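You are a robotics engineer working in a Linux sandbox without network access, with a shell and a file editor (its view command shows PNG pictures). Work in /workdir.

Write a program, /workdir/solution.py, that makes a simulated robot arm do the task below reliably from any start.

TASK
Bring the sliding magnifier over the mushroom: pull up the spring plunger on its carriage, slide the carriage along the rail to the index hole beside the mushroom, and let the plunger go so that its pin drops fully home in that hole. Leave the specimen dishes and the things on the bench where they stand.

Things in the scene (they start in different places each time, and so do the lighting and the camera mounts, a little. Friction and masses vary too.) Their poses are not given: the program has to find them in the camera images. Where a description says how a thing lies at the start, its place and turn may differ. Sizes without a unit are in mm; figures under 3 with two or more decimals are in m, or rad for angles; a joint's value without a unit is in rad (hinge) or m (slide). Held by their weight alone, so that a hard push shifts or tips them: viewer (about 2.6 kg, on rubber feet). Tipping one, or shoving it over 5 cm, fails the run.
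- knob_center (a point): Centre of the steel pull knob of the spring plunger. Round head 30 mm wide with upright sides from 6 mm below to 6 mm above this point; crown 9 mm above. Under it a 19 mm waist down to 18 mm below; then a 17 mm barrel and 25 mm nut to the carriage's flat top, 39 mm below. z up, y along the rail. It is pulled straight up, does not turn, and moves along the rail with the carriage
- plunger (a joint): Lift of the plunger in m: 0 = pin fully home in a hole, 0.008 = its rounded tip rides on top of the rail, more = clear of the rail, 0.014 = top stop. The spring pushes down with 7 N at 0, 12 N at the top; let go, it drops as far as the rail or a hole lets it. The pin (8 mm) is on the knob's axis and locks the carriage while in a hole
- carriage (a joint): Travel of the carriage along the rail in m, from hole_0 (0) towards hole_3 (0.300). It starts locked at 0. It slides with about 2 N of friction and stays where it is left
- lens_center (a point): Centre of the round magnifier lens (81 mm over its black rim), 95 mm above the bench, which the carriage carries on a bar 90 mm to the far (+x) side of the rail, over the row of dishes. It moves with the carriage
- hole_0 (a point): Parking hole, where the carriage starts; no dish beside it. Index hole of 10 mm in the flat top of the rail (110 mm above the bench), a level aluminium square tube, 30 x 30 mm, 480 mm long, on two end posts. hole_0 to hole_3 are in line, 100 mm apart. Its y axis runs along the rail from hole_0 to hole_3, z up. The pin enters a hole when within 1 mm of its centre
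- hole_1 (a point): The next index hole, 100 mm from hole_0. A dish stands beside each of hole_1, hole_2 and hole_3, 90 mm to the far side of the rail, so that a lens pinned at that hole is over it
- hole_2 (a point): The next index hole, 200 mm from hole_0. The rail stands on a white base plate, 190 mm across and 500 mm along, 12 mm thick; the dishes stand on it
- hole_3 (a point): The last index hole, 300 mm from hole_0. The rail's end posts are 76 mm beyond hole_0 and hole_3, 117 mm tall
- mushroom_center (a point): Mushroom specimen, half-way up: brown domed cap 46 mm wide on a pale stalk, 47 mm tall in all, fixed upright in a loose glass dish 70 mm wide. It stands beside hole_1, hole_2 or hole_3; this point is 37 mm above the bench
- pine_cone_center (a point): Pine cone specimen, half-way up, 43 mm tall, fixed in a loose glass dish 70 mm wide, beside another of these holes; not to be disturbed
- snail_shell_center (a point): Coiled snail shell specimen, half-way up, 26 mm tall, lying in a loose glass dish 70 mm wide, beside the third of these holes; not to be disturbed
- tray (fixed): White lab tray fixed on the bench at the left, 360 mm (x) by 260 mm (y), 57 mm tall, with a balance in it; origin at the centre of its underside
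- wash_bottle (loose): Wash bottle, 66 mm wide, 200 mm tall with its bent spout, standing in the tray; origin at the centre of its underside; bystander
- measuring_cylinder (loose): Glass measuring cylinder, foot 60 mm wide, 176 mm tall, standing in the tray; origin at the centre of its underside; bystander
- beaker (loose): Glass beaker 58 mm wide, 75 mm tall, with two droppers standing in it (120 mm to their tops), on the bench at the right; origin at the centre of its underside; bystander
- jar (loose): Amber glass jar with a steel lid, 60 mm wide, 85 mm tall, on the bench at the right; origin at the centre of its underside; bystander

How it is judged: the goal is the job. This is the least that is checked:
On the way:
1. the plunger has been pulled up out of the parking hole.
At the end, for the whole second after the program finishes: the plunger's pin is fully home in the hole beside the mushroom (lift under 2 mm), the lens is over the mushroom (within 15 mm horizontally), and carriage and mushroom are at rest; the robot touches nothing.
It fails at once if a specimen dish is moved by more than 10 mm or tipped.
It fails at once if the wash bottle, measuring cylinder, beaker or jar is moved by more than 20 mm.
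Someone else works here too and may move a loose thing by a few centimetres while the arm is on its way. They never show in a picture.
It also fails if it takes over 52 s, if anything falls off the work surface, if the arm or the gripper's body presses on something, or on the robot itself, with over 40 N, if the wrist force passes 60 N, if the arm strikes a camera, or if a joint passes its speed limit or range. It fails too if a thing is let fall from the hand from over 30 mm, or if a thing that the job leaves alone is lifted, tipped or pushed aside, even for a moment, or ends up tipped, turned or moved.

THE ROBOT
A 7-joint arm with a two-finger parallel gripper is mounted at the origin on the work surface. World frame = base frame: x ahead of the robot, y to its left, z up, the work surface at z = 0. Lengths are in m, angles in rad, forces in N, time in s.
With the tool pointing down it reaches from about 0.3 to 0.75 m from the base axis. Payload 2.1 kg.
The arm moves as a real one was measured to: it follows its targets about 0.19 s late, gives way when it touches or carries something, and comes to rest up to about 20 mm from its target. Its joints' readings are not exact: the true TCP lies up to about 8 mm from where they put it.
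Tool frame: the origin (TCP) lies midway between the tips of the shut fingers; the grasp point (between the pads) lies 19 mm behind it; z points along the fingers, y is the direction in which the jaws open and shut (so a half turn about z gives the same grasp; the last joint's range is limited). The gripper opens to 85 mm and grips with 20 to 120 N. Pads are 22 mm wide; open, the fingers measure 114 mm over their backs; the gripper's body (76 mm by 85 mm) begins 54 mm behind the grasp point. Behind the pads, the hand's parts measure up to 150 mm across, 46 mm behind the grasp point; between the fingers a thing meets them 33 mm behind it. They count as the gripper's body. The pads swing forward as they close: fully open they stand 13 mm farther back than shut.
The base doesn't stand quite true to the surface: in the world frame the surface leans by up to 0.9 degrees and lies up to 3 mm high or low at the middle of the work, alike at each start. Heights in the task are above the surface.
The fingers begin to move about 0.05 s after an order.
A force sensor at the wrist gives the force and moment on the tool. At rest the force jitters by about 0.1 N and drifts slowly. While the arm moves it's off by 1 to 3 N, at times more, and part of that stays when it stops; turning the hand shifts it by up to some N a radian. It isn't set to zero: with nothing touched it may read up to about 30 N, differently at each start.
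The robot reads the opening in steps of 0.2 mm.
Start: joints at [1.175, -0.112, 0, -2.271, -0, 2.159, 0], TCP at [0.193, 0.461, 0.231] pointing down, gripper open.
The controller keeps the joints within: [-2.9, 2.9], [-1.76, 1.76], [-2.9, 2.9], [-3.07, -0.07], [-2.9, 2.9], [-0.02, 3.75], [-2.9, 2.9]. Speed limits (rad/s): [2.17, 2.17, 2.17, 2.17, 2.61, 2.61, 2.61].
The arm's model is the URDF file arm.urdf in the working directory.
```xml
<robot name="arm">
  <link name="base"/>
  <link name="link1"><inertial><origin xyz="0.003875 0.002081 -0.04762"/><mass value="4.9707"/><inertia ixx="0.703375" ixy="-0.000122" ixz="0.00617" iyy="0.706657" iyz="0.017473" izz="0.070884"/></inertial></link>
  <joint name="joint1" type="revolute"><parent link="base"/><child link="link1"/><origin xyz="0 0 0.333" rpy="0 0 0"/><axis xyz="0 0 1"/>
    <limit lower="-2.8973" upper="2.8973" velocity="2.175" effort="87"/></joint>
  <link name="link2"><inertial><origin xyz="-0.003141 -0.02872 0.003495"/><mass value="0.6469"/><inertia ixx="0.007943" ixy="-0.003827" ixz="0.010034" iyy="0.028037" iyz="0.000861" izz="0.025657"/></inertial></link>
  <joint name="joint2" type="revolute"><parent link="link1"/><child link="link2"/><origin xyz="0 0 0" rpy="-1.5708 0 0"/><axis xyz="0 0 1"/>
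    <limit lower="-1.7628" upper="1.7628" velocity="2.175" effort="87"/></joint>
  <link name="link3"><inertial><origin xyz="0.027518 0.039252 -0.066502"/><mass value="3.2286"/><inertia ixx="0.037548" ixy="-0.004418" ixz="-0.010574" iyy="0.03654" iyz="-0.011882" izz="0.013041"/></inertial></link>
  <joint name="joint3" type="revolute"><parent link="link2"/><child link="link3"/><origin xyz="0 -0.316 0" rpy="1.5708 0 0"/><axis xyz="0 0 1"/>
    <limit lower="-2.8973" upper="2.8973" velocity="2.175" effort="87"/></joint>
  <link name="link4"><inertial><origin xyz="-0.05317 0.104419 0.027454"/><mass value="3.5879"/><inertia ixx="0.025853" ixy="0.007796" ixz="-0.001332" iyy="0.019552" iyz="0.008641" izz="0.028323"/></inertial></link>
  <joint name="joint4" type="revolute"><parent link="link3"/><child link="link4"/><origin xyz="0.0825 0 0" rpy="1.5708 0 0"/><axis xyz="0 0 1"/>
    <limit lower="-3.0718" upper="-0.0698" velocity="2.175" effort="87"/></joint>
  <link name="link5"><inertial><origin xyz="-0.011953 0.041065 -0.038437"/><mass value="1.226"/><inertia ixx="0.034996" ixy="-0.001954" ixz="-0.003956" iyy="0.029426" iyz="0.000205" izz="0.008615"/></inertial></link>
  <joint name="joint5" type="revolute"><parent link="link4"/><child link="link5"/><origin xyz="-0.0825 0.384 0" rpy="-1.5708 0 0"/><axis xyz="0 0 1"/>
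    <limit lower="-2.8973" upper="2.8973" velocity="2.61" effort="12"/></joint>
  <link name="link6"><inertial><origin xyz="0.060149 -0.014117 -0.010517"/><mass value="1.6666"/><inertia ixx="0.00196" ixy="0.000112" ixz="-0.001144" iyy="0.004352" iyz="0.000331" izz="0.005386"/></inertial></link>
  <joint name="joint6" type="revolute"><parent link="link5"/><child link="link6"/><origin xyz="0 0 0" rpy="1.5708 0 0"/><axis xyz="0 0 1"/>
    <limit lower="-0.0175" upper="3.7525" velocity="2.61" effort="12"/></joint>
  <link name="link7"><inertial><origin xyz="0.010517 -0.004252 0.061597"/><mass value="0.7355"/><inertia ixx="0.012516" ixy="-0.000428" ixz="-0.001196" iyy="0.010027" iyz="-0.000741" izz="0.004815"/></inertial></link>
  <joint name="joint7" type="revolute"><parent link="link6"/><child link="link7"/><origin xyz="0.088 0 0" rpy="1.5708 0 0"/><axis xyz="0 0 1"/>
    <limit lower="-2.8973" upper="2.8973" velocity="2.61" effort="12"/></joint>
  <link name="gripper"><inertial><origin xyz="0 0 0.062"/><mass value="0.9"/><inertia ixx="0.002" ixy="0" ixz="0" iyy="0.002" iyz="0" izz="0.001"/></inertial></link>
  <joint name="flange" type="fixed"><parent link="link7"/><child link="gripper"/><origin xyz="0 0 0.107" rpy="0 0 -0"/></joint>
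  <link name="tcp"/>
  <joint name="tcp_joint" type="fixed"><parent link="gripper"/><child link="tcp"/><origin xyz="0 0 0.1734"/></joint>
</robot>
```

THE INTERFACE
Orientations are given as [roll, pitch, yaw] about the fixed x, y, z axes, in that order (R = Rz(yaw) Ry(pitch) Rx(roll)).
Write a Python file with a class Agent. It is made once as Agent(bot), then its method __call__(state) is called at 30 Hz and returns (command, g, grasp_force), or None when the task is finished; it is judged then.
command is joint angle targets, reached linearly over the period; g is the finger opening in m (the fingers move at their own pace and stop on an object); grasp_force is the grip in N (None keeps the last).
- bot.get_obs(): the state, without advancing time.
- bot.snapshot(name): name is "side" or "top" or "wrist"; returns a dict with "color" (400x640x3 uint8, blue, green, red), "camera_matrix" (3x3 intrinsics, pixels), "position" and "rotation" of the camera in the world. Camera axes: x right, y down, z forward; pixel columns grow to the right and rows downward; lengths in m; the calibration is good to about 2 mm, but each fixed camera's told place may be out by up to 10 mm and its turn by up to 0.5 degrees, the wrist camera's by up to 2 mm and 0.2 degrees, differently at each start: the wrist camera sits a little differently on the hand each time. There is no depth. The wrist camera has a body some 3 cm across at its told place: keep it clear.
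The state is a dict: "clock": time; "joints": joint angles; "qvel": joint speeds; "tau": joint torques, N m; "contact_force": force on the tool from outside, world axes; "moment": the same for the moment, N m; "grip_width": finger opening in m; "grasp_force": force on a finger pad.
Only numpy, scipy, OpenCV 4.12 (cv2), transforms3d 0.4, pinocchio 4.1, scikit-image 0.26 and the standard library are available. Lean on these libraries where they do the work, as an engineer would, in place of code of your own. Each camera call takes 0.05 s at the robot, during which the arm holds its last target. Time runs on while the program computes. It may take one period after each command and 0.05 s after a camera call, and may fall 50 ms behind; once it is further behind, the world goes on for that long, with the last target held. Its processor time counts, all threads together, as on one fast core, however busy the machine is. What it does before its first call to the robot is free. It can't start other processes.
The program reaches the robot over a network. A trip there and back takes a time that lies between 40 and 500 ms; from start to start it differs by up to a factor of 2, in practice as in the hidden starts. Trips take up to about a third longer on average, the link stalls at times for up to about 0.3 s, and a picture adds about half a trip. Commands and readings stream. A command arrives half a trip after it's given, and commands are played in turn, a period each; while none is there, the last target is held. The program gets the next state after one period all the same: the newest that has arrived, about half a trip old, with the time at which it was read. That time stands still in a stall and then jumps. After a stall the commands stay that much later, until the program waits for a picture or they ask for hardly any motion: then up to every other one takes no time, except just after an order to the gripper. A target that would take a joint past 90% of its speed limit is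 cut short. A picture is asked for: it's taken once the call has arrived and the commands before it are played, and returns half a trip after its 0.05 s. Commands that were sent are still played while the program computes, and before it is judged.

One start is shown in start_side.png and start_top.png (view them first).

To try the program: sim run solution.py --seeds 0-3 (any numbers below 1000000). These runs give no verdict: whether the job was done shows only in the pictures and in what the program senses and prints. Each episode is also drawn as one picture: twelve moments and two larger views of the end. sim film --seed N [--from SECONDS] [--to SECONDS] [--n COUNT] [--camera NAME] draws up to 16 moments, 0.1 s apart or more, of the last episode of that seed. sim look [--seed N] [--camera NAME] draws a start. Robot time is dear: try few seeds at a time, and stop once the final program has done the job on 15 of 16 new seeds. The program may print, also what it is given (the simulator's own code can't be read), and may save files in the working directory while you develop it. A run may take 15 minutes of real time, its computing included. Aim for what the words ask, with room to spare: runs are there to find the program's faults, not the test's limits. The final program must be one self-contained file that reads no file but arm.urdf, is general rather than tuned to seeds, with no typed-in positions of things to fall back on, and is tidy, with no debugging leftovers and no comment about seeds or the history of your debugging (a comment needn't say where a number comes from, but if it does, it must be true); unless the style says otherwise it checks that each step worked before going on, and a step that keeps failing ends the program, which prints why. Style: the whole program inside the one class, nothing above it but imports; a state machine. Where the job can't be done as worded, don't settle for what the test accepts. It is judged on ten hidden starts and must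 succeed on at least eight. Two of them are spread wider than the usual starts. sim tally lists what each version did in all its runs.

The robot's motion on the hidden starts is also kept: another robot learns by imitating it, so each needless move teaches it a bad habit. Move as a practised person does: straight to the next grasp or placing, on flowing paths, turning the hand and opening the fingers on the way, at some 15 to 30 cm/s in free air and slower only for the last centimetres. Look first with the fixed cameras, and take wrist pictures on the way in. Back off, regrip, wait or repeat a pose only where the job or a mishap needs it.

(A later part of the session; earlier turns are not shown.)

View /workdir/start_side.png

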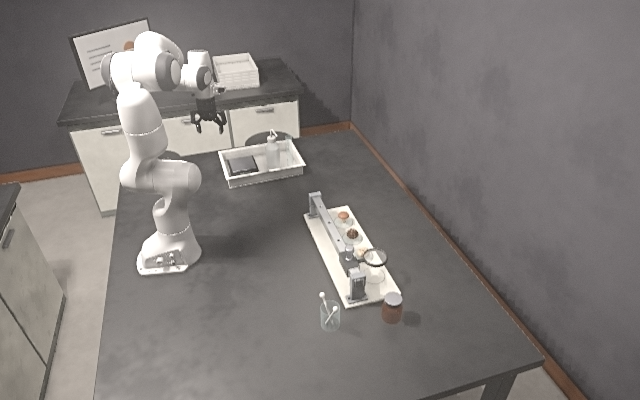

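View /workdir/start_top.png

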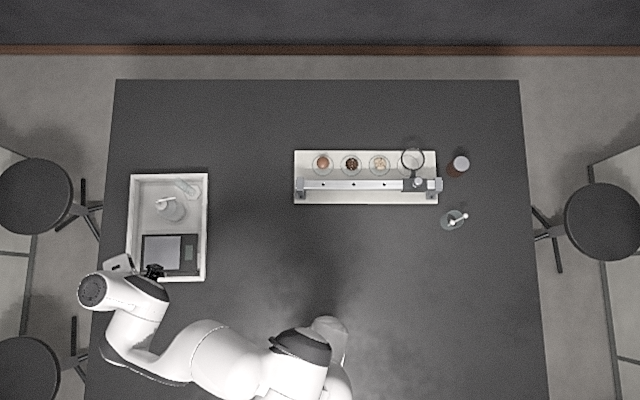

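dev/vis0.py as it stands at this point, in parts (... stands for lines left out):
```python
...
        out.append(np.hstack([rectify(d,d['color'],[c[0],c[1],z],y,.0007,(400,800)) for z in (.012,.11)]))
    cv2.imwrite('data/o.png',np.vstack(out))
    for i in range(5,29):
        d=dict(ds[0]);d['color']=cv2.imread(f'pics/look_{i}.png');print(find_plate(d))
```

```bash
cd /workdir; cat > solution.py <<'E'
from collections import deque
from itertools import permutations

import cv2
import numpy as np
import pinocchio as pin
from scipy.ndimage import gaussian_filter1d, map_coordinates
from scipy.optimize import least_squares
from scipy.spatial.transform import Rotation
from skimage.feature import peak_local_max


class Agent:
    """Moves the magnifier over the mushroom by the knob of its spring plunger.

    States: survey > approach > align > descend > grip > pull > slide > seat > release >
    withdraw, with back_off after a failed try. Each has a begin_ and a run_ method; run_
    returns the next state, or None to stay.

    Paths are laid out in the viewer's frame: origin at hole_0 on the top of the rail, y along
    the rail, x towards the dishes, z up. The jaws close along the rail.
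    """

    DT = 1 / 30

    # The viewer, in its own frame.
    RAIL_HEIGHT = 0.110
    HOLE_PITCH, HOLE_RADIUS = 0.100, 0.005
    PLATE_CENTRE, PLATE_SIZE = np.array([0.050, 0.150, -0.098]), np.array([0.190, 0.500])
    DISH_X, SPECIMEN_Z = 0.090, -0.068
    KNOB_Z, KNOB_WIDTH = 0.044, 0.030
    RIDING_LIFT = 0.008
    SPRING = ([0, 0.001, 0.014], [0, 7.4, 12])  # lift against the pull that holds it

    # The hand's way through that frame.
    GRASP_Z = KNOB_Z - 0.014
    LOOK = np.array([-0.010, 0.080, 0.135])
    HOVER_Z = 0.080
    CARRY_LIFT = 0.0118
    OPEN, AJAR, GRIP_FORCE = 0.085, 0.058, 45
    MAX_TRIES = 3

    # The arm's impedance, friction and standing torque, fitted to its logged motion.
    JOINT_K, FLANGE_K = np.diag([40, 30, 50, 25, 35, 25, 10]), np.diag([400] * 3 + [15] * 3)
    JOINT_D, FLANGE_D = np.diag([4, 6, 5, 5, 3, 2, 1]), np.diag([37] * 3 + [2] * 3)
    ROTOR_INERTIA = np.array([0.1, 0.2, 0.1, 0.07, 0.05, 0.06, 0.03])
    FRICTION = np.array([1.0, 1.0, 0, 0.95, 0, 0.7, 0.53])
    STANDING_TORQUE = np.array([-0.37, -1.5, 0.3, 1.03, 0, -0.05, 0.03])
    DRIVEN = [0, 1, 3, 5, 6]  # joints 3 and 5 are not needed with the hand pointing down
    SMOOTHING = np.hanning(16)[1:-1] / np.hanning(16).sum()

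    def __init__(self, bot):
        self.bot = bot
        self.model = pin.buildModelFromUrdf("arm.urdf")
        self.data = self.model.createData()
        self.tcp_id = self.model.getFrameId("tcp")
        self.flange_id = self.model.getFrameId("gripper")
        self.state = None
        self.tries = 0
        self.travel = 0.0
        self.holding = False
        self.opening = self.OPEN
        self.forces = deque(maxlen=3)
        self.force_zero = np.zeros(3)

    def __call__(self, obs):
        self.obs = obs
        self.tcp = self.tcp_pose(obs["joints"])
        self.forces.append(obs["contact_force"])
        following = getattr(self, "run_" + self.state)() if self.state else "survey"
        while following and following != "done":
            self.state, self.elapsed = following, 0.0
            following = getattr(self, "begin_" + following)()
        if following == "done":
            return None
        self.elapsed += self.DT
        return self.servo(self.advance()), self.opening, self.GRIP_FORCE

    # ------------------------------------------------------------------ states

    def begin_survey(self):
        for _ in range(self.MAX_TRIES):
            shot = self.bot.snapshot("top")
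            self.viewer = self.find_plate(shot)
            self.hole = self.viewer and self.find_mushroom(shot)
            if self.hole:
                print(f"The mushroom stands beside hole_{self.hole}.")
                self.start_servo()
                return "approach"
        return self.give_up("the top camera does not show the viewer and its mushroom")

    def begin_approach(self):
        crest = (self.lead[:3] + self.LOOK) / 2 + [0, 0, 0.015]
        self.follow((crest, 0.28, 0.45 * self.lead[3]), (self.LOOK, 0.28),
                    ([0, 0, self.HOVER_Z], 0.15))

    def run_approach(self):
        if np.linalg.norm(self.local(self.reference[:3]) - self.LOOK) < 0.02:
            self.look()
            return "align"

    def begin_align(self):
        self.follow(([0, 0, self.HOVER_Z], 0.15), ([0, 0, self.HOVER_Z - 0.02], 0.07))

    def run_align(self):
        if self.local(self.reference[:3])[2] > self.HOVER_Z:
            return None
        shift = self.look()
        if shift is None:
            return self.retry("the wrist camera does not show the rail's holes")
        if shift > 0.012:
            return self.retry("the knob is not where it was seen before")
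        return "descend"

    def begin_descend(self):
        self.force_zero = np.mean(self.forces, axis=0)
        self.opening = self.AJAR
        self.follow(([0, self.travel, self.GRASP_Z], 0.07))

    def run_descend(self):
        if np.linalg.norm(self.force) > 8:
            return self.retry("the fingers met something on the way down")
        miss = np.linalg.norm(self.hand - self.lead[:3])
        if not self.legs and miss < (0.006 if self.rested > 0.5 else 0.003):
            return "grip"
        if self.rested > 2:
            return self.retry("the hand does not reach the knob")

    def begin_grip(self):
        self.force_zero = np.mean(self.forces, axis=0)
        self.opening = 0.0

    def run_grip(self):
        if self.knob_in_hand and self.obs["grasp_force"] > 0.5 * self.GRIP_FORCE:
            return "pull"
        if self.elapsed > 1.5:
            return self.retry("the fingers did not close on the knob")

    def begin_pull(self):
        # The gripped knob places the viewer better than the camera does.
        resting = self.RIDING_LIFT if self.travel else 0.0
        grasp = np.array([0, self.travel, self.GRASP_Z + resting])
        self.viewer.translation += self.viewer.rotation @ (self.hand - grasp)
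        self.holding = True
        self.halt()
        self.follow(([0, self.travel, self.GRASP_Z + self.CARRY_LIFT], 0.035))

    def run_pull(self):
        pull = -self.force[2]
        if not self.knob_in_hand:
            return self.retry("the knob slipped out of the fingers")
        if self.lift > self.RIDING_LIFT + 0.002 and pull > 6:
            return "slide"
        if pull > 16 or self.elapsed > 3:
            return self.retry("the plunger does not come up")

    def begin_slide(self):
        z = self.GRASP_Z + self.CARRY_LIFT
        goal = self.hole * self.HOLE_PITCH
        self.follow(([0, self.travel + 0.008, z], 0.05), ([0, goal - 0.018, z], 0.14),
                    ([0, goal - 0.008, z], 0.05))

    def run_slide(self):
        if not self.knob_in_hand:
            return self.retry("the knob slipped out of the fingers")
        if abs(self.force[1]) > 10:
            return self.retry("the carriage is stuck")
        if not self.legs:
            return "seat"

    def begin_seat(self):
        goal = self.hole * self.HOLE_PITCH
        self.follow(([0, goal - 0.006, self.GRASP_Z], 0.04),
                    ([0, goal + 0.012, self.GRASP_Z], 0.012))

    def run_seat(self):
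        if self.lift < 0.003:
            return "release"
        if self.rested > 1:
            return self.give_up("the pin does not find its hole")

    def begin_release(self):
        self.halt()
        self.holding = False
        self.opening = self.OPEN

    def run_release(self):
        if self.obs["grip_width"] > self.KNOB_WIDTH + 0.012:
            return "withdraw"
        if self.elapsed > 2:
            return self.give_up("the fingers do not open")

    def begin_withdraw(self):
        self.follow((self.lead[:3] + [0, 0, 0.06], 0.16))

    def run_withdraw(self):
        if self.rested > 0:
            print(f"The pin is home in hole_{self.hole}.")
            return "done"

    # ------------------------------------------------------------------ helpers of the states

    def retry(self, reason):
        return self.give_up(reason)

    def give_up(self, reason):
        print(f"Stopped in state {self.state}: {reason}.")
        return "done"

    def look(self):
        """Corrects the viewer's pose from a wrist picture; returns its shift, None if unseen."""
        shot = self.bot.snapshot("wrist")
        seen = self.find_holes(shot)
        seen = seen and self.fit_outlines(shot, seen)
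        if not seen:
            return None
        shift = np.linalg.norm(seen.translation - self.viewer.translation)
        self.viewer = self.level_pose(seen.translation, self.heading(seen))
        return shift

    def local(self, point):
        return self.viewer.actInv(point)

    @property
    def hand(self):
        return self.local(self.tcp.translation)

    @property
    def lift(self):
        return self.hand[2] - self.GRASP_Z

    @property
    def force(self):
        return self.viewer.rotation.T @ (np.mean(self.forces, axis=0) - self.force_zero)

    @property
    def knob_in_hand(self):
        return abs(self.obs["grip_width"] - self.KNOB_WIDTH) < 0.004

    @staticmethod
    def heading(pose):
        return np.arctan2(pose.rotation[1, 0], pose.rotation[0, 0])

    @staticmethod
    def level_pose(origin, yaw):
        return pin.SE3(pin.rpy.rpyToMatrix(0, 0, yaw), np.array(origin, float))

    # ------------------------------------------------------------------ motion

    def tcp_pose(self, q):
        pin.framesForwardKinematics(self.model, self.data, q)
        return self.data.oMf[self.tcp_id].copy()

    def jacobian(self, q, frame):
        return pin.computeFrameJacobian(self.model, self.data, q, frame, pin.LOCAL_WORLD_ALIGNED)

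    def joint_step(self, q, twist):
        step = np.zeros(7)
        jacobian = self.jacobian(q, self.tcp_id)[:, self.DRIVEN]
        step[self.DRIVEN] = np.linalg.lstsq(jacobian, twist, rcond=None)[0]
        return step

    @staticmethod
    def pose_error(target, pose):
        """Twist from a pose to a target [x, y, z, yaw] with the hand pointing down."""
        wanted = pin.rpy.rpyToMatrix(np.pi, 0, target[3])
        return np.r_[target[:3] - pose.translation, pin.log3(wanted @ pose.rotation.T)]

    def start_servo(self):
        self.q = self.obs["joints"].copy()
        self.trim = np.zeros(7)
        self.slip = np.zeros(7)
        self.lead = np.r_[self.hand, self.heading(self.tcp) - self.heading(self.viewer)]
        self.halt()

    def halt(self):
        """Drops the path and makes the hand's present place the reference."""
        self.lead[:3] = self.hand
        self.reference = self.lead_in_world()
        self.trail = deque([self.reference] * len(self.SMOOTHING), maxlen=len(self.SMOOTHING))
        self.history = deque([self.reference] * 12, maxlen=12)
        self.q = self.solve_joints(self.reference)
        self.velocity = np.zeros(7)
        self.follow()

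    def follow(self, *legs):
        """Sets the path: legs of (point, speed) or (point, speed, yaw) in the viewer's frame."""
        self.legs = deque((np.r_[point, yaw or 0.0], speed) for point, speed, *yaw in legs)
        self.rested = -len(self.SMOOTHING) * self.DT

    def lead_in_world(self):
        return np.r_[self.viewer.act(self.lead[:3]), self.lead[3] + self.heading(self.viewer)]

    def advance(self):
        """Moves a lead point along the legs; its moving average is the smooth reference."""
        time = self.DT
        while self.legs and time > 0:
            target, speed = self.legs[0]
            needed = np.linalg.norm((target - self.lead)[:3]) / speed
            if needed > time:
                self.lead += (target - self.lead) * time / needed
            else:
                self.lead = self.legs.popleft()[0]
            time -= needed
        if not self.legs:
            self.rested += self.DT
        self.trail.append(self.lead_in_world())
        self.reference = self.SMOOTHING @ np.array(self.trail)
        self.history.append(self.reference)
        return self.reference

    def solve_joints(self, target):
        q = self.q.copy()
        for _ in range(3):
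            q += self.joint_step(q, self.pose_error(target, self.tcp_pose(q)))
        return q

    def tracking_error(self):
        """Joint error to the nearest recent reference, which leaves out the link's delay."""
        past = np.array(self.history)
        steps = np.diff(past, axis=0)
        share = (np.sum((self.tcp.translation - past[:-1, :3]) * steps[:, :3], axis=1)
                 / (np.sum(steps[:, :3] ** 2, axis=1) + 1e-12))
        near = past[:-1] + np.clip(share, 0, 1)[:, None] * steps
        nearest = near[np.argmin(np.linalg.norm(near[:, :3] - self.tcp.translation, axis=1))]
        error = self.pose_error(nearest, self.tcp)
        if self.holding:
            error[[0, 1, 5]] = 0  # the rail guides the hand sideways
        return self.joint_step(self.obs["joints"], error)

    def servo(self, reference):
        """Joint targets offset so that the soft arm makes the torque the reference needs."""
        q = self.solve_joints(reference)
        velocity = (q - self.q) / self.DT
        acceleration = (velocity - self.velocity) / self.DT
        self.q, self.velocity = q, velocity

        error = self.tracking_error()
        self.trim = np.clip(self.trim + 0.8 * self.DT * error, -0.012, 0.012)
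        self.slip += 0.5 * (np.tanh((velocity + 4 * error) / 0.015) - self.slip)
        flange = self.jacobian(q, self.flange_id)
        stiffness = self.JOINT_K + flange.T @ self.FLANGE_K @ flange
        damping = self.JOINT_D + flange.T @ self.FLANGE_D @ flange
        torque = (pin.rnea(self.model, self.data, q, velocity, acceleration).copy()
                  - pin.computeGeneralizedGravity(self.model, self.data, q)
                  + self.ROTOR_INERTIA * acceleration + damping @ velocity
                  + 0.9 * self.FRICTION * self.slip + self.STANDING_TORQUE)
        if self.holding:
            jacobian = self.jacobian(q, self.tcp_id)[:3]
            along = self.viewer.rotation[:, 1]
            load = along * 2 * np.tanh(along @ jacobian @ velocity / 0.005)
            load[2] += np.interp(self.local(reference[:3])[2] - self.GRASP_Z, *self.SPRING)
            torque += jacobian.T @ load
        return q + self.trim + np.linalg.solve(stiffness, torque)

    # ------------------------------------------------------------------ vision

    @staticmethod
    def camera_matrix(shot, pose):
        """The 3 x 4 projection of points given in the frame pose."""
        camera = pin.SE3(pin.rpy.rpyToMatrix(*shot["rotation"]), np.array(shot["position"]))
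        return shot["camera_matrix"] @ camera.actInv(pose).homogeneous[:3]

    def project(self, shot, pose, points):
        matrix = self.camera_matrix(shot, pose)
        pixels = points @ matrix[:, :3].T + matrix[:, 3]
        return pixels[:, :2] / pixels[:, 2:]

    def rectify(self, shot, image, pose, corner, cell, shape):
        """Resamples the level plane through corner: rows along the pose's x, columns along y."""
        grid = np.array([[0, cell, corner[0]], [cell, 0, corner[1]], [0, 0, corner[2]], [0, 0, 1]])
        return cv2.warpPerspective(image, self.camera_matrix(shot, pose) @ grid, shape[::-1],
                                   flags=cv2.INTER_LINEAR | cv2.WARP_INVERSE_MAP,
                                   borderMode=cv2.BORDER_REPLICATE)

    @staticmethod
    def log_grey(shot):
        return np.log(cv2.cvtColor(shot["color"], cv2.COLOR_BGR2GRAY).astype(np.float32) + 10)

    def find_plate(self, shot):
        """The viewer's rough pose, from the bright rectangle of its base plate."""
        grey, cell, size = self.log_grey(shot), 0.005, 240
        corner = np.array([-size * cell / 2] * 2 + [self.RAIL_HEIGHT + self.PLATE_CENTRE[2]])
        rows, columns = np.round(self.PLATE_SIZE / 2 / cell).astype(int)
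        best, viewer = 0.4, None
        for yaw in np.radians(np.arange(-80, 81, 2.5)):
            window = self.level_pose([0.5, 0, 0], yaw)  # centred in the arm's reach
            view = self.rectify(shot, grey, window, corner, cell, (size, size))
            strips = cv2.blur(view, (2 * columns - 9, 3)), cv2.blur(view, (3, 2 * rows - 7))
            sides = np.array([np.roll(strip, sign * (half - 2), axis)
                              - np.roll(strip, sign * (half + 2), axis)
                              for axis, (strip, half) in enumerate(zip(strips, (rows, columns)))
                              for sign in (-1, 1)])
            score = sides.min(axis=0) + sides.mean(axis=0)
            if score.max() > best:
                best = score.max()
                centre = corner + np.r_[np.unravel_index(score.argmax(), score.shape), 0] * cell
                viewer = self.level_pose(window.act(centre - self.PLATE_CENTRE), yaw)
        return viewer

    def find_mushroom(self, shot):
        """The mushroom's hole: it is the reddest specimen, and between the others in brightness."""
        colours = []
        for hole in (1, 2, 3):
            corner = [self.DISH_X - 0.012, hole * self.HOLE_PITCH - 0.012, self.SPECIMEN_Z]
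            patch = self.rectify(shot, shot["color"], self.viewer, corner, 0.002, (13, 13))
            colours.append(np.median(patch, axis=(0, 1)))
        _, green, red = np.transpose(colours)
        reddest = int(np.argmax(red - green))
        return reddest + 1 if reddest == np.argsort(green)[1] else None

    def find_holes(self, shot):
        """The viewer's pose from the dark holes in the rail, next to the dark parked carriage."""
        cell, corner = 0.001, np.array([-0.10, -0.12, 0])
        view = self.rectify(shot, self.log_grey(shot), self.viewer, corner, cell, (200, 520))
        view = cv2.GaussianBlur(view, (0, 0), 1.5)
        ring = cv2.circle(np.zeros((21, 21), np.uint8), (10, 10), 10, 1)
        spots = cv2.erode(view, ring) - view
        peaks = peak_local_max(spots, min_distance=8, threshold_abs=0.3, num_peaks=12)
        best, pair = 0.0, None
        for first, second in permutations(peaks, 2):
            step = second - first
            if abs(np.hypot(*step) * cell / self.HOLE_PITCH - 1) > 0.1 or abs(step[0]) > step[1] / 2:
                continue
            rail, carriage = map_coordinates(view, np.transpose([first + 0.5 * step,
                                                                 first - 0.7 * step]),
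                                             order=1, mode="nearest")
            score = min(spots[tuple(first)], spots[tuple(second)]) * (rail - carriage - 0.15)
            if score > best:
                best, pair = score, np.array([first, second])
        if pair is None:
            return None
        # The holes' spacing tells how far along the lines of sight the rail really lies.
        holes = corner + np.c_[pair * cell, [0, 0]]
        camera = self.local(np.array(shot["position"]))
        holes = camera + (holes - camera) * self.HOLE_PITCH / np.linalg.norm(holes[1] - holes[0])
        step = holes[1] - holes[0]
        return self.viewer * self.level_pose(holes[0] - step, np.arctan2(-step[0], step[1]))

    def outlines(self, camera):
        """Points on the holes' rims and the plate's edges, with normals to their bright side."""
        points, normals = [], []
        for hole in (1, 2, 3):
            # The far half of a rim is confused with the hole's lit inner wall.
            centre = np.array([0, hole * self.HOLE_PITCH, 0])
            angles = np.arctan2(*(camera - centre)[1::-1]) + np.linspace(-1.5, 1.5, 21)
            normals.append(np.c_[np.cos(angles), np.sin(angles), 0 * angles])
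            points.append(centre + self.HOLE_RADIUS * normals[-1])
        half = np.diag(np.r_[self.PLATE_SIZE / 2, 0])
        for across, along, count in ((half[0], half[1], 36), (half[1], half[0], 14)):
            for side in (across, -across):
                points.append(self.PLATE_CENTRE + side + np.linspace(-0.95 * along, 0.95 * along, count))
                normals.append(np.tile(-side / np.linalg.norm(side), (count, 1)))
        return np.vstack(points), np.vstack(normals)

    def fit_outlines(self, shot, pose):
        """Refines the viewer's pose on the picture's edges; None if they do not match."""
        grey = cv2.cvtColor(shot["color"], cv2.COLOR_BGR2GRAY).astype(np.float32)
        for reach in (5, 3):
            points, normals = self.outlines(pose.actInv(np.array(shot["position"])))
            pixels = self.project(shot, pose, points)
            across = self.project(shot, pose, points + 0.001 * normals) - pixels
            across /= np.linalg.norm(across, axis=1, keepdims=True)
            offsets = np.arange(-reach, reach + 0.1, 0.2)
            scans = pixels[:, None] + offsets[:, None] * across[:, None]
            profiles = map_coordinates(grey, scans.transpose(2, 0, 1)[::-1], order=1, cval=np.nan)
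            slopes = np.nan_to_num(gaussian_filter1d(profiles, 3, order=1, mode="nearest"))
            found = slopes.max(axis=1) > 0.02 * np.nan_to_num(profiles, nan=np.inf).max(axis=1)
            edges = scans[np.arange(len(scans)), slopes.argmax(axis=1)]

            def moved(change):
                return pose * pin.SE3(Rotation.from_rotvec(change[3:]).as_matrix(), change[:3])

            def misfit(change):
                trial = moved(change)
                gaps = np.sum((self.project(shot, trial, points) - edges) * across, axis=1)
                return np.r_[gaps[found], 20 * trial.rotation[2, :2]]

            fit = least_squares(misfit, np.zeros(6), loss="soft_l1", f_scale=0.3, max_nfev=12)
            pose = moved(fit.x)
        return pose if np.sum(np.abs(fit.fun) < 0.7) > 50 else None
E
cat > dev/tv.py <<'E'
import sys,pickle,glob,time,numpy as np,cv2;sys.path.insert(0,'.')
from solution import *
np.set_printoptions(precision=2,suppress=True,linewidth=200)
a=Agent(None);d=pickle.load(open(glob.glob('data/exp1*')[0],'rb'))
t=time.time();a.viewer=a.find_plate(d['top']);print(a.viewer.translation*1e3,a.find_mushroom(d['top']),time.time()-t)
for s in d['shots']:
    t=time.time();p=a.find_holes(s);t1=time.time();r=a.fit_outlines(s,p)
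    print(p.translation*1e3,r.translation*1e3,np.degrees(pin.rpy.matrixToRpy(r.rotation)),t1-t,time.time()-t1)
res=[]
for i in range(5,29):
    s=dict(d['top']);s['color']=cv2.imread(f'pics/look_{i}.png');a.viewer=a.find_plate(s);res.append(a.find_mushroom(s))
print(res)
E
python dev/tv.py
cat > dev/fake.py <<'E'
"""Offline stand-in: arm impedance + Coulomb friction + delayed link + plunger."""
import sys,numpy as np,pinocchio as pin;sys.path.insert(0,'.')
from collections import deque
from solution import Agent
np.set_printoptions(precision=1,suppress=True,linewidth=200)
class World:
    def __init__(s,seed,rtt=.09,fs=1.,yerr=0,slope=0,cam=True,knob=None,yaw=None,hole=None):
        r=s.r=np.random.default_rng(seed);s.m=pin.buildModelFromUrdf('arm.urdf');s.d=s.m.createData()
        s.yaw=r.uniform(-.7,.45) if yaw is None else yaw;c=np.array([r.uniform(.48,.66),r.uniform(-.15,.1),.012])
        s.V=Agent.level_pose(c,s.yaw);s.V.translation=s.V.act(-Agent.PLATE_CENTRE);s.hole=hole or int(r.integers(1,4))
        s.q=np.array([1.175,-.107,0,-2.271,0,2.159,0]);s.v=np.zeros(7);s.c=s.q.copy();s.c0=s.c.copy();s.t=0;s.rtt=rtt;s.yerr=yerr;s.slope=slope;s.cam=cam
        s.fc=np.array([1.05,1.02,.7,.96,.5,.7,.535])*fs;s.b=np.array([-.4,-1.48,.3,1.,0,-.06,0])+r.normal(0,.08,7)*[1,1,1,1,.3,.3,.3]
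        s.queue=deque();s.tc=-1;s.g=s.w=.085;s.anchor=None;s.F=np.zeros(3);s.states=deque(maxlen=600);s.y=0;s.lift=0;s.log=[];s.pt=0;s.push()
    def push(s): s.states.append(dict(clock=s.t,joints=s.q.copy(),qvel=s.v.copy(),contact_force=s.F+s.r.normal(0,.15,3),grip_width=s.w,grasp_force=45.*(s.anchor is not None)))
    def get_obs(s): return s.states[max(0,len(s.states)-1-int(s.rtt/2/.002))]
    def step(s):
        h=.002;m,d=s.m,s.d
        if s.t>=s.tc+1/30-1e-9 and s.queue and s.queue[0][0]<=s.t:
            s.c0=s.c;_,s.c,s.g=s.queue.popleft();s.tc=s.tc+1/30 if s.t-s.tc<1/30+h else s.t
        c=s.c0+(s.c-s.c0)*min(1,(s.t-s.tc)*30)
        Jf=pin.computeFrameJacobian(m,d,s.q,m.getFrameId('gripper'),pin.LOCAL_WORLD_ALIGNED);J=pin.computeFrameJacobian(m,d,s.q,m.getFrameId('tcp'),pin.LOCAL_WORLD_ALIGNED)[:3]
        pin.framesForwardKinematics(m,d,s.q);p=s.p=s.V.actInv(d.oMf[m.getFrameId('tcp')].translation);v=s.V.rotation.T@J@s.v
        s.w+=np.clip(s.g-s.w,-.135*h,.135*h);F=np.zeros(3)
        if s.w<=.03 and abs(p[0])<.011 and abs(p[1]-s.y)<.015 and p[2]<.048:
            s.w=.03
            if s.anchor is None: s.anchor=p-[0,s.y,s.lift+s.slope*s.y]
        elif s.w>.031: s.anchor=None
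        dy=(s.y-s.yerr*s.y/.2+.05)%.1-.05;e=abs(dy)
        floor=0 if e<.001 else (.004+.004-np.sqrt(max(0,.004**2-(.005-e)**2))*0-(.004-np.sqrt(.004**2-(.005-e)**2))-0 if (e<.005 and s.cam) else .008)
        if s.anchor is not None:
            x,s.y,l=p-s.anchor;s.lift=l=l-s.slope*s.y
            F[0]=-2e4*x-60*v[0];F[1]=-2*np.tanh(v[1]/.003);F[2]=-(7+357*l)-2e4*max(0,l-.014)
            if l<floor:
                if floor-l>.001 and e>.001 and e<.003 and l<.0065: F[1]-=np.sign(dy)*2e4*(e-.001)+40*v[1]; F[2]+=2e4*max(0,-l)
                else:
                    n=max(0,2e4*(floor-l)-100*v[2]);F[2]+=n;F[1]-=.25*n*np.tanh(v[1]/.003)
                    if s.cam and .001<e<.005:F[1]-=np.sign(dy)*n*min(2,(.005-e)/np.sqrt(.004**2-(.005-e)**2+1e-9))
        else: s.lift=min(s.lift,floor)
        s.F=s.V.rotation@F;s.Fl=F
        K=Agent.JOINT_K+Jf.T@Agent.FLANGE_K@Jf;D=Agent.JOINT_D+Jf.T@Agent.FLANGE_D@Jf
        M=pin.crba(m,d,s.q).copy();M=np.triu(M)+np.triu(M,1).T+np.diag(Agent.ROTOR_INERTIA)
        u=K@(c-s.q)-D@s.v-s.b+J.T@s.F-(pin.nonLinearEffects(m,d,s.q,s.v).copy()-pin.computeGeneralizedGravity(m,d,s.q))
        W=np.linalg.inv(M+h*D)*h;f=getattr(s,'f',np.zeros(7));vv=s.v+W@(u+f)
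        for _ in range(3):
            for j in range(7):
                n=np.clip(f[j]-vv[j]/W[j,j],-s.fc[j],s.fc[j]);vv+=W[:,j]*(n-f[j]);f[j]=n
        s.f=f;s.v=vv;s.q=s.q+h*vv;s.t+=h;s.push()
    def wait(s,T):
        s.pt=max(s.pt,s.t-.002)+T
        while s.t<s.pt:s.step()
    def snapshot(s,n):
        s.wait(s.rtt/2)
        while s.queue:s.wait(.01)
        s.wait(.05+s.rtt);return {}
class A(Agent):
    def find_plate(s,_): V=s.bot.V.copy();V.translation+=[.008,-.012,0];return V
    def find_mushroom(s,_): return s.bot.hole
    def find_holes(s,_): V=s.bot.V.copy();V.translation+=s.bot.r.normal(0,.0007,3);return V
    def fit_outlines(s,_,p): return p
def run(seed,verbose=0,cls=A,hook=None,**k):
    w=World(seed,**k);a=cls(w);L=[]
    while w.t<52:
        if hook: hook(w,a)
        o=a(w.get_obs())
        if o is None:break
        w.queue.append((w.t+w.rtt/2+.04,o[0],o[1]));w.wait(1/30)
        L.append((a.state,w.lift,w.y,*w.Fl))
        if verbose and len(L)%verbose==0: print('%.2f %-8s'%(w.t,a.state),a.local(a.reference[:3])*1e3,w.p*1e3,'lift %.1f'%(w.lift*1e3),w.Fl,a.slip,a.trim*1e3,w.q[[2,4]]*1e3)
    w.wait(.5);F=np.array([l[3:] for l in L]);sl=[l[1] for l in L if l[0]=='slide'] or [0]
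    print(seed,k,'t %.1f hole %d y %.1f lift %.1f'%(w.t,w.hole,w.y*1e3,w.lift*1e3),'slide lift %.1f..%.1f'%(min(sl)*1e3,max(sl)*1e3),'F',F.min(0),F.max(0))
if __name__=='__main__':
    run(0,3)
E
python dev/fake.py
```

```text
[ 382.5  -203.52  110.  ] 2 0.1044013500213623
[ 382.06 -218.27  110.02] [ 379.63 -216.8   112.89] [ -0.13  -0.49 -29.84] 0.014907360076904297 0.029803037643432617
[ 376.73 -217.51  110.  ] [ 377.01 -216.42  111.77] [ -0.32  -0.31 -29.75] 0.009695053100585938 0.02581024169921875
[ 376.73 -217.51  110.  ] [ 376.79 -216.32  111.75] [ -0.34  -0.34 -29.76] 0.00888681411743164 0.025242090225219727
[ 379.6  -212.01  104.95] [ 376.89 -214.87  112.16] [ -0.32  -0.21 -29.63] 0.008037328720092773 0.03652477264404297
[ 376.5  -213.91  110.01] [ 376.99 -214.28  111.79] [ -0.11  -0.24 -29.54] 0.007773876190185547 0.025211572647094727
[ 380.59 -213.01  112.42] [ 380.99 -213.97  113.15] [  0.07  -0.47 -29.62] 0.008823871612548828 0.025743722915649414
[ 380.72 -212.99  112.41] [ 380.85 -214.14  112.89] [  0.07  -0.54 -29.65] 0.009237289428710938 0.024307727813720703
[2, 1, 2, 3, 1, 2, 2, 3, 2, 1, 2, 3, 1, 1, 2, 2, 1, 3, 3, 1, 2, 3, 2, 3]
The mushroom stands beside hole_1.
0.29 approach [-273.6  772.5  119. ] [-266.5  760.9  117.5] lift 0.0 [0. 0. 0.] [-0.7 -0.9  0.  -0.9  0.   0.8  0.2] [-0.  -0.4  0.  -0.4  0.   0.5  0. ] [-0. -0.]
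0.39 approach [-271.1  765.8  119.4] [-266.4  760.7  117.7] lift 0.0 [0. 0. 0.] [-1.  -1.   0.  -1.   0.   1.   0.8] [-0.  -0.9  0.  -0.9  0.   1.1  0. ] [-0. -0.]
0.49 approach [-264.8  749.4  120.5] [-264.3  755.3  118.6] lift 0.0 [0. 0. 0.] [-1. -1.  0. -1.  0.  1.  1.] [-0.  -1.4  0.  -1.3  0.   1.6  0. ] [-0. -0.]
0.59 approach [-255.7  725.5  122.1] [-257.7  738.4  120. ] lift 0.0 [0. 0. 0.] [-1.  -1.   0.  -1.   0.  -0.1  0.9] [-0.1 -1.7  0.  -1.5  0.   1.9  0.1] [-0. -0.]
0.69 approach [-245.8  699.4  123.8] [-247.6  712.4  122.1] lift 0.0 [0. 0. 0.] [-1.  -1.   0.  -1.   0.  -0.9 -0.2] [-0.1 -1.8  0.  -1.6  0.   2.   0.1] [-0. -0.]
0.79 approach [-235.8  673.3  125.6] [-236.7  685.1  124.4] lift 0.0 [0. 0. 0.] [-1.  -1.   0.  -1.   0.  -1.  -0.9] [-0.  -1.9  0.  -1.7  0.   2.   0.2] [-0. -0.]
0.89 approach [-225.9  647.2  127.3] [-227.   658.6  126.3] lift 0.0 [0. 0. 0.] [-1. -1.  0. -1.  0. -1. -1.] [ 0.  -1.7  0.  -1.5  0.   1.7  0.2] [-0. -0.]
0.99 approach [-215.9  621.   129. ] [-217.7  632.6  127.9] lift 0.0 [0. 0. 0.] [-1. -1.  0. -1.  0. -1. -1.] [ 0.  -1.4  0.  -1.2  0.   1.3 -0.1] [-0. -0.]
1.09 approach [-206.   594.9  130.8] [-208.1  606.8  129.3] lift 0.0 [0. 0. 0.] [-1. -1.  0. -1.  0. -1. -1.] [ 0.  -1.   0.  -0.8  0.   0.9 -0.5] [-0. -0.]
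1.19 approach [-196.1  568.8  132.5] [-198.   580.8  130.9] lift 0.0 [0. 0. 0.] [-1. -1.  0. -1.  0. -1. -1.] [-0.  -0.5  0.  -0.4  0.   0.6 -1. ] [-0. -0.]
1.29 approach [-186.1  542.7  134.2] [-187.9  554.7  132.5] lift 0.0 [0. 0. 0.] [-1. -1.  0. -1.  0. -1. -1.] [-0.1 -0.2  0.  -0.1  0.   0.3 -1.5] [-0. -0.]
1.39 approach [-176.2  516.6  136. ] [-177.7  528.5  134.3] lift 0.0 [0. 0. 0.] [-1. -1.  0. -1.  0. -1. -1.] [-0.1  0.   0.   0.2  0.   0.  -1.9] [-0. -0.]
1.49 approach [-166.2  490.5  137.7] [-167.6  502.4  136.1] lift 0.0 [0. 0. 0.] [-1. -1.  0. -1.  0. -1. -1.] [-0.1  0.2  0.   0.4  0.  -0.2 -2.2] [-0. -0.]
1.59 approach [-156.3  464.3  139.4] [-157.6  476.2  137.9] lift 0.0 [0. 0. 0.] [-1.  -1.   0.  -0.8  0.  -1.  -1. ] [-0.1  0.3  0.   0.5  0.  -0.4 -2.5] [-0. -0.]
1.69 approach [-146.4  438.2  140.8] [-147.5  450.1  139.6] lift 0.0 [0. 0. 0.] [-1.  -0.5  0.   0.6  0.  -1.  -1. ] [-0.1  0.4  0.   0.6  0.  -0.6 -2.8] [-0. -0.]
1.79 approach [-136.4  412.1  141.3] [-137.7  423.8  140.5] lift 0.0 [0. 0. 0.] [-1.   0.8  0.   1.   0.  -0.1 -1. ] [-0.   0.5  0.   0.7  0.  -0.8 -3. ] [-0. -0.]
1.89 approach [-126.4  385.9  141.1] [-128.8  397.3  140.9] lift 0.0 [0. 0. 0.] [-1.   1.   0.   1.   0.   0.8 -1. ] [-0.   0.5  0.   0.8  0.  -1.  -3.2] [-0. -0.]
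1.99 approach [-116.5  359.7  140.6] [-119.9  371.   141.2] lift 0.0 [0. 0. 0.] [-1.  1.  0.  1.  0.  1. -1.] [-0.   0.9  0.   1.2  0.  -1.3 -3.4] [-0. -0.]
2.09 approach [-106.5  333.6  140.1] [-109.9  345.   141.1] lift 0.0 [0. 0. 0.] [-1.  1.  0.  1.  0.  1. -1.] [ 0.   1.5  0.   1.7  0.  -1.2 -3.5] [-0. -0.]
2.19 approach [-96.6 307.4 139.6] [-99.4 319.  140.6] lift 0.0 [0. 0. 0.] [-1.  1.  0.  1.  0.  1. -1.] [ 0.1  2.1  0.   2.   0.  -1.  -3.5] [-0. -0.]
2.29 approach [-86.6 281.3 139. ] [-89.  293.  139.9] lift 0.0 [0. 0. 0.] [-1.  1.  0.  1.  0.  1. -1.] [ 0.2  2.5  0.   2.3  0.  -0.9 -3.6] [-0. -0.]
2.39 approach [-76.6 255.1 138.5] [-78.7 266.9 139.1] lift 0.0 [0. 0. 0.] [-1.  1.  0.  1.  0.  1. -1.] [ 0.3  2.9  0.   2.4  0.  -0.8 -3.6] [-0. -0.]
2.49 approach [-66.7 228.9 138. ] [-68.5 240.8 138.3] lift 0.0 [0. 0. 0.] [-1.  1.  0.  1.  0.  1. -1.] [ 0.4  3.   0.   2.5  0.  -0.8 -3.7] [-0. -0.]
2.59 approach [-56.7 202.8 137.5] [-58.3 214.6 137.7] lift 0.0 [0. 0. 0.] [-1.  1.  0.  1.  0.  1. -1.] [ 0.4  3.1  0.   2.6  0.  -0.8 -3.7] [-0. -0.]
2.69 approach [-46.8 176.6 136.9] [-48.2 188.5 137.1] lift 0.0 [0. 0. 0.] [-1.   1.   0.   1.   0.   0.9 -1. ] [ 0.4  3.   0.   2.6  0.  -0.8 -3.8] [-0. -0.]
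2.79 approach [-36.8 150.4 136.4] [-38.3 162.3 136.5] lift 0.0 [0. 0. 0.] [-1.  1.  0.  1.  0. -0. -1.] [ 0.4  2.9  0.   2.6  0.  -0.8 -3.8] [-0. -0.]
2.89 approach [-26.9 124.4 135.8] [-28.2 136.2 136. ] lift 0.0 [0. 0. 0.] [-1.   1.   0.   1.   0.  -0.8 -1. ] [ 0.4  2.8  0.   2.5  0.  -0.8 -3.9] [-0. -0.]
2.99 approach [-17.9  99.8 134.4] [-17.7 109.9 135.4] lift 0.0 [0. 0. 0.] [-1.   1.   0.   1.   0.  -0.9 -1. ] [ 0.3  2.7  0.   2.5  0.  -0.8 -4. ] [-0. -0.]
3.28 align    [ -4.2  68.  129.6] [  1.   56.8 125.7] lift 0.0 [0. 0. 0.] [-1.   1.   0.   1.   0.   0.6 -1. ] [ 0.4  2.2  0.   2.1  0.  -0.9 -4.1] [-0. -0.]
3.38 align    [ -2.6  55.4 123.1] [  2.6  55.3 123.2] lift 0.0 [0. 0. 0.] [-1.   1.   0.   0.5  0.   0.9 -1. ] [ 0.4  1.1  0.   0.8  0.  -0.4 -4.6] [-0. -0.]
3.48 align    [ -3.7  47.3 115.2] [  2.2  54.3 122.3] lift 0.0 [0. 0. 0.] [-1.   1.   0.  -0.8  0.   1.  -1. ] [ 0.  -0.3  0.  -1.   0.   0.5 -5.5] [-0. -0.]
3.58 align    [ -4.4  38.5 107. ] [  0.3  49.8 118.7] lift 0.0 [0. 0. 0.] [-1.   1.   0.  -0.9  0.   1.  -1. ] [-0.4 -1.7  0.  -2.7  0.   1.4 -6.2] [-0. -0.]
3.68 align    [-3.4 27.  98.6] [ -2.9  40.7 111.1] lift 0.0 [0. 0. 0.] [-1.   1.   0.   0.8  0.   1.  -1. ] [-0.6 -2.6  0.  -3.7  0.   1.7 -6.3] [-0. -0.]
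3.78 align    [-1.9 15.1 90.2] [ -4.5  27.8 100.9] lift 0.0 [0. 0. 0.] [-1.  1.  0.  1.  0.  1. -1.] [-0.7 -2.8  0.  -4.   0.   1.6 -6.1] [-0. -0.]
3.88 align    [-0.7  5.9 82.1] [-4.2 14.5 90.7] lift 0.0 [0. 0. 0.] [-1.  1.  0.  1.  0.  1. -1.] [-0.6 -2.5  0.  -3.6  0.   1.3 -5.8] [-0. -0.]
4.18 descend  [ 0.4  0.4 75.3] [-0.9 -0.1 70.7] lift 0.0 [0. 0. 0.] [-1.   1.   0.   0.8  0.   1.  -1. ] [-0.4 -2.2  0.  -3.1  0.   1.  -5.5] [-0. -0.]
4.28 descend  [ 0.4 -0.5 68. ] [-0.8 -0.2 70.2] lift 0.0 [0. 0. 0.] [-0.4  1.   0.  -0.8  0.   1.  -0.1] [-0.3 -2.3  0.  -3.1  0.   1.2 -5.3] [-0. -0.]
4.38 descend  [ 0.2 -0.3 60.7] [-0.4 -0.5 69.3] lift 0.0 [0. 0. 0.] [ 0.2  1.   0.  -1.   0.   1.   0.6] [-0.3 -2.3  0.  -3.2  0.   1.6 -5.1] [-0. -0.]
4.48 descend  [ 0.  -0.1 53.5] [-0.9 -0.1 64.2] lift 0.0 [0. 0. 0.] [ 0.3  1.   0.  -1.   0.   1.   0.6] [-0.2 -2.3  0.  -3.2  0.   1.7 -4.9] [-0. -0.]
4.58 descend  [ 0.  -0.  46.4] [-1.6  0.3 56.2] lift 0.0 [0. 0. 0.] [ 0.2  1.   0.  -1.   0.   1.   0.6] [-0.1 -2.   0.  -2.8  0.   1.3 -4.7] [-0. -0.]
4.68 descend  [ 0.  -0.  39.6] [-1.8  0.5 47.5] lift 0.0 [0. 0. 0.] [ 0.3  1.   0.  -0.9  0.   1.   0.6] [-0.1 -1.7  0.  -2.3  0.   0.9 -4.5] [-0. -0.]
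4.78 descend  [ 0. -0. 34.] [-1.7  0.4 39.5] lift 0.0 [0. 0. 0.] [ 0.3  1.   0.  -0.7  0.   1.   0.6] [ 0.  -1.3  0.  -1.7  0.   0.6 -4.3] [-0. -0.]
4.88 descend  [ 0.  -0.  30.9] [-1.4  0.2 33.3] lift 0.0 [0. 0. 0.] [ 0.3  1.   0.  -0.1  0.   1.   0.6] [ 0.1 -1.   0.  -1.3  0.   0.5 -4.1] [-0. -0.]
4.98 grip     [ 0. -0. 30.] [-1.  -0.1 30.3] lift 0.0 [0. 0. 0.] [0.3 0.8 0.  0.3 0.  0.7 0.6] [ 0.2 -0.9  0.  -1.1  0.   0.4 -3.8] [-0. -0.]
5.08 grip     [ 0. -0. 30.] [-1.  -0.1 29.9] lift 0.0 [0. 0. 0.] [0.3 0.2 0.  0.1 0.  0.3 0.6] [ 0.3 -0.8  0.  -1.1  0.   0.5 -3.6] [-0. -0.]
5.18 grip     [ 0. -0. 30.] [-1.  -0.1 29.9] lift 0.0 [0. 0. 0.] [0.3 0.  0.  0.1 0.  0.2 0.6] [ 0.4 -0.8  0.  -1.1  0.   0.5 -3.4] [-0.  0.]
5.28 grip     [ 0. -0. 30.] [-1.1 -0.  29.7] lift -0.3 [ 1.9 -1.3 -1.2] [ 0.3 -0.   0.   0.1  0.   0.1  0.6] [ 0.5 -0.8  0.  -1.   0.   0.6 -3.2] [-0. -0.]
5.38 pull     [ 0.  0. 30.] [-1.1  0.  29.6] lift -0.3 [ 1.8 -0.2 -0.7] [ 0.1 -0.2  0.  -0.2  0.   0.3  0.2] [ 0.5 -0.9  0.  -1.1  0.   0.7 -3.1] [-0. -0.]
5.48 pull     [ 0.   0.  30.6] [-1.1  0.  29.6] lift -0.3 [ 1.7  0.  -0.7] [ 0.  -0.7  0.  -0.1  0.  -0.4  0. ] [ 0.5 -1.   0.  -1.2  0.   0.8 -3.1] [-0. -0.]
5.58 pull     [ 0.   0.  32.3] [-1.  -0.  29.8] lift -0.1 [ 0.3  0.7 -6.1] [ 0.  -0.9  0.   0.4  0.  -0.9  0. ] [ 0.5 -1.   0.  -1.3  0.   1.  -3.1] [0. 0.]
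5.68 pull     [ 0.   0.  35.3] [-0.9 -0.1 31.1] lift 1.2 [-0.7 -0.2 -7.4] [ 0.  -1.   0.   0.8  0.  -1.   0. ] [ 0.5 -1.1  0.  -1.4  0.   1.1 -3.1] [0. 0.]
5.78 pull     [ 0.   0.  38.5] [-1.  -0.1 34.3] lift 4.4 [ 0.  -0.1 -8.6] [ 0.  -1.   0.   0.9  0.  -1.   0. ] [ 0.5 -1.1  0.  -1.4  0.   1.1 -3.1] [0. 0.]
5.88 pull     [ 0.   0.  40.7] [-1.  -0.  38.4] lift 8.5 [  0.2  -0.  -10. ] [-0.  -0.9  0.   0.9  0.  -1.   0. ] [ 0.5 -1.   0.  -1.3  0.   0.9 -3.1] [0. 0.]
5.98 pull     [ 0.   0.  41.7] [-1.  -0.  41.2] lift 11.3 [  0.3  -0.  -11. ] [-0.  -0.3  0.   0.9  0.  -1.  -0. ] [ 0.5 -0.8  0.  -0.9  0.   0.5 -3.1] [0. 0.]
6.08 slide    [ 0.   0.2 41.8] [-1.  -0.  41.8] lift 11.9 [  0.4  -0.1 -11.2] [ 0.2  0.3  0.   0.8  0.  -1.   0.2] [ 0.5 -0.6  0.  -0.6  0.  -0.1 -3.1] [0. 0.]
6.18 slide    [ 0.   1.5 41.8] [-1.  -0.  41.7] lift 11.8 [  0.7  -0.8 -11.2] [ 0.8 -0.4  0.  -0.4  0.  -0.8  0.8] [ 0.5 -0.4  0.  -0.2  0.  -0.5 -3.1] [0. 0.]
6.28 slide    [ 0.   5.5 41.8] [-0.9  0.6 41.7] lift 11.8 [ -1.   -2.  -11.2] [ 1.  -0.9  0.  -0.9  0.   0.1  1. ] [ 0.5 -0.1  0.   0.2  0.  -1.  -3.1] [0. 0.]
6.38 slide    [ 0.  13.7 41.8] [-1.   3.9 41.1] lift 11.2 [  0.1  -2.  -11. ] [ 1.  -1.   0.  -1.   0.   0.8  1. ] [ 0.5  0.   0.   0.4  0.  -1.4 -3.1] [0. 0.]
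6.48 slide    [ 0.  25.5 41.8] [-1.  12.8 41.1] lift 11.2 [ -0.3  -2.  -11. ] [ 1. -1.  0. -1.  0.  1.  1.] [ 0.5  0.   0.   0.6  0.  -1.6 -3.1] [0. 0.]
6.58 slide    [-0.  39.3 41.8] [-1.  26.  41.4] lift 11.5 [ -0.3  -2.  -11.1] [ 1. -1.  0. -1.  0.  1.  1.] [ 0.5 -0.1  0.   0.4  0.  -1.4 -3.1] [0. 0.]
6.68 slide    [ 0.  53.3 41.8] [-1.  40.8 41.6] lift 11.7 [ -0.1  -2.  -11.2] [ 1. -1.  0. -1.  0.  1.  1.] [ 0.5 -0.3  0.   0.1  0.  -1.  -3.1] [0. 0.]
6.78 slide    [ 0.  66.8 41.8] [-1.  55.3 41.8] lift 11.9 [  0.   -2.  -11.2] [ 1. -1.  0. -1.  0.  1.  1.] [ 0.5 -0.4  0.  -0.1  0.  -0.7 -3.1] [0. 0.]
6.88 slide    [ 0.  78.1 41.8] [-1.  68.8 41.8] lift 11.9 [  0.1  -2.  -11.2] [ 1. -1.  0. -1.  0.  1.  1.] [ 0.5 -0.4  0.  -0.3  0.  -0.4 -3.1] [0. 0.]
6.98 seat     [ 0.  85.9 41.7] [-1.  80.  41.7] lift 11.8 [  0.1  -2.  -11.2] [ 1. -1.  0. -1.  0.  1.  1.] [ 0.5 -0.5  0.  -0.4  0.  -0.2 -3.1] [0. 0.]
7.08 seat     [ 0.  90.2 40.7] [-1.  87.4 41.6] lift 11.7 [  0.1  -2.  -11.2] [ 1.  -0.8  0.  -1.   0.   1.   1. ] [ 0.5 -0.5  0.  -0.5  0.  -0.1 -3.1] [0. 0.]
7.18 seat     [-0.  92.3 38.2] [-1.  91.  40.6] lift 10.7 [  0.2  -2.  -10.8] [ 1.   0.6  0.  -1.   0.   1.   1. ] [ 0.5 -0.4  0.  -0.6  0.   0.1 -3.1] [0. 0.]
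7.28 seat     [ 0.  93.2 34.7] [-1.  92.5 38.6] lift 8.7 [  0.6  -2.  -10.1] [ 0.8  1.   0.  -1.   0.   1.   0.8] [ 0.5 -0.4  0.  -0.6  0.   0.2 -3.1] [0. 0.]
7.38 seat     [ 0.  94.1 31.8] [-0.8 92.8 37.4] lift 7.5 [-4.  -0.  -0.6] [ 0.8  1.   0.  -0.9  0.   1.   0.8] [ 0.5 -0.3  0.  -0.5  0.   0.1 -3.1] [0. 0.]
7.48 seat     [-0.  95.1 30.3] [-0.8 92.9 37.4] lift 7.5 [-3.6 -0.9  0. ] [ 0.8  0.8  0.  -0.7  0.   0.8  0.8] [ 0.5 -0.1  0.  -0.3  0.  -0.2 -3.1] [0. 0.]
7.58 seat     [ 0.  96.2 30. ] [-0.9 93.  37.3] lift 7.4 [-1.6 -2.5  2.4] [ 0.9  0.2  0.  -0.5  0.  -0.1  0.9] [ 0.5  0.1  0.  -0.1  0.  -0.5 -3.1] [0. 0.]
7.68 seat     [ 0.  97.4 30. ] [-0.9 93.2 37.2] lift 7.3 [-1.5 -3.3  3.8] [ 0.9  0.7  0.  -0.7  0.   0.7  0.9] [ 0.5  0.6  0.   0.   0.  -0.2 -3.1] [0. 0.]
7.78 seat     [ 0.  98.6 30. ] [-0.9 93.4 37.2] lift 7.3 [-1.9 -3.6  5.1] [ 0.9  0.9  0.  -0.9  0.   1.   0.9] [ 0.5  1.5  0.  -0.1  0.   0.6 -3.1] [0. 0.]
7.88 seat     [ 0.  99.8 30. ] [-0.8 93.6 37.1] lift 7.2 [-3.1 -3.7  7.2] [ 0.9  1.   0.  -0.9  0.   1.   0.9] [ 0.5  2.6  0.  -0.4  0.   1.7 -3.1] [0. 0.]
7.98 seat     [  0. 101.  30.] [-0.8 93.8 37. ] lift 7.1 [-3.8 -3.9  8.2] [ 0.9  1.   0.  -1.   0.   1.   0.9] [ 0.5  3.8  0.  -0.6  0.   2.9 -3.1] [0. 0.]
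8.08 seat     [  0.  102.2  30. ] [-0.8 94.  37. ] lift 7.1 [-4.3 -4.3  9.1] [ 0.9  1.   0.  -1.   0.   1.   0.9] [ 0.5  4.9  0.  -0.8  0.   4.1 -3.1] [0. 0.]
8.18 seat     [  0.  103.4  30. ] [-0.8 94.3 37. ] lift 7.1 [-4.3 -4.7  9.2] [ 0.9  1.   0.  -1.   0.   1.   0.9] [ 0.5  6.   0.  -1.1  0.   5.3 -3.1] [ 0.  -0.3]
8.28 seat     [  0.  104.6  30. ] [-0.8 94.6 37. ] lift 7.0 [-4.4 -5.   9.5] [ 0.9  1.   0.  -1.   0.   1.   0.9] [ 0.5  7.2  0.  -1.3  0.   6.4 -3.1] [ 0.  -1.2]
8.38 seat     [ -0.  105.8  30. ] [-0.8 94.9 36.9] lift 7.0 [-4.5 -5.4  9.8] [ 0.9  1.   0.  -0.9  0.   1.   0.9] [ 0.5  8.3  0.  -1.5  0.   7.6 -3.1] [-0.  -2.4]
8.48 seat     [  0. 107.  30.] [-0.7 95.3 36.9] lift 7.0 [-4.6 -4.8 10.1] [ 0.9  1.   0.  -0.9  0.   1.   0.9] [ 0.5  9.5  0.  -1.7  0.   8.6 -3.1] [-0.1 -3.1]
8.58 seat     [ -0.  108.2  30. ] [-1.  99.  35.8] lift 5.9 [ 0.6 -2.  -9.1] [ 0.9  1.   0.  -0.9  0.   1.   0.9] [ 0.5 10.7  0.  -1.8  0.   9.6 -3.1] [-0.1 -1.7]
8.68 seat     [  0.  109.4  30. ] [ -0.7 101.2  28.2] lift -1.8 [-6.8 -3.9 28.7] [ 0.9  0.9  0.  -0.9  0.   1.   0.9] [ 0.5 11.6  0.  -2.   0.  10.6 -3.1] [-1.3 -8.4]
8.78 release  [  0.1 101.6  31.9] [ -1.1 101.2  29.6] lift -0.2 [0. 0. 0.] [ 0.2 -0.4  0.   0.7  0.  -0.7  0.8] [ 0.5 11.5  0.  -1.5  0.   9.6 -2.8] [-1.6 -8.3]
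8.88 release  [  0.1 101.6  31.9] [ -1.6 101.7  28.4] lift -0.2 [0. 0. 0.] [ 0.2  0.1  0.   0.9  0.  -1.   0.8] [ 0.6 11.5  0.  -0.8  0.   8.3 -2.4] [-1.6 -8.3]
8.98 withdraw [  0.1 101.6  32.1] [ -2.2 101.9  28.1] lift -0.2 [0. 0. 0.] [ 0.1 -0.4  0.   1.   0.  -1.   0.8] [ 0.6 11.5  0.  -0.   0.   7.  -2.1] [-1.6 -8.3]
9.08 withdraw [  0.1 101.6  34.6] [ -2.7 102.1  28.1] lift -0.2 [0. 0. 0.] [ 0.1 -0.9  0.   1.   0.  -1.   0.8] [ 0.7 11.4  0.   0.8  0.   5.8 -1.8] [-1.6 -8.3]
9.18 withdraw [  0.1 101.6  42.6] [ -2.4 102.   29.7] lift -0.2 [0. 0. 0.] [ 0.1 -1.   0.   1.   0.  -1.   0.8] [ 0.7 11.3  0.   1.6  0.   4.8 -1.5] [-1.6 -8.3]
9.28 withdraw [  0.1 101.6  56.1] [ -1.6 101.6  36.7] lift -0.2 [0. 0. 0.] [ 0.1 -1.   0.   1.   0.  -1.   0.8] [ 0.7 11.3  0.   2.   0.   4.4 -1.2] [-1.6 -8.3]
9.38 withdraw [  0.1 101.6  71.4] [ -0.9 101.2  50.6] lift -0.2 [0. 0. 0.] [ 0.1 -1.   0.   1.   0.  -1.   0.7] [ 0.7 11.3  0.   2.   0.   4.7 -1. ] [-1.6 -8.3]
9.48 withdraw [  0.1 101.6  83.7] [ -0.4 100.9  67.5] lift -0.2 [0. 0. 0.] [ 0.1 -1.   0.   1.   0.  -1.   0.7] [ 0.8 11.1  0.   1.7  0.   5.1 -0.7] [-1.6 -8.3]
9.58 withdraw [  0.1 101.6  90.2] [ -0.2 100.8  81.1] lift -0.2 [0. 0. 0.] [ 0.2 -1.   0.   1.   0.  -1.   0.7] [ 0.8 10.8  0.   1.2  0.   5.5 -0.4] [-1.6 -8.3]
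9.68 withdraw [  0.1 101.6  91.8] [ -0.3 100.7  87.6] lift -0.2 [0. 0. 0.] [ 0.2 -1.   0.  -0.2  0.  -0.7  0.7] [ 0.9 10.5  0.   0.8  0.   5.7 -0.1] [-1.6 -8.3]
9.78 withdraw [  0.1 101.6  91.9] [ -0.4 100.8  88.2] lift -0.2 [0. 0. 0.] [ 0.2 -0.7  0.  -0.7  0.   0.3  0.7] [ 1.  10.2  0.   0.4  0.   5.9  0.1] [-1.6 -8.3]
The pin is home in hole_1.
0 {} t 10.3 hole 1 y 101.3 lift -0.2 slide lift 11.1..11.9 F [-11.9 -12.3 -11.2] [ 2.   1.8 28.7]
```

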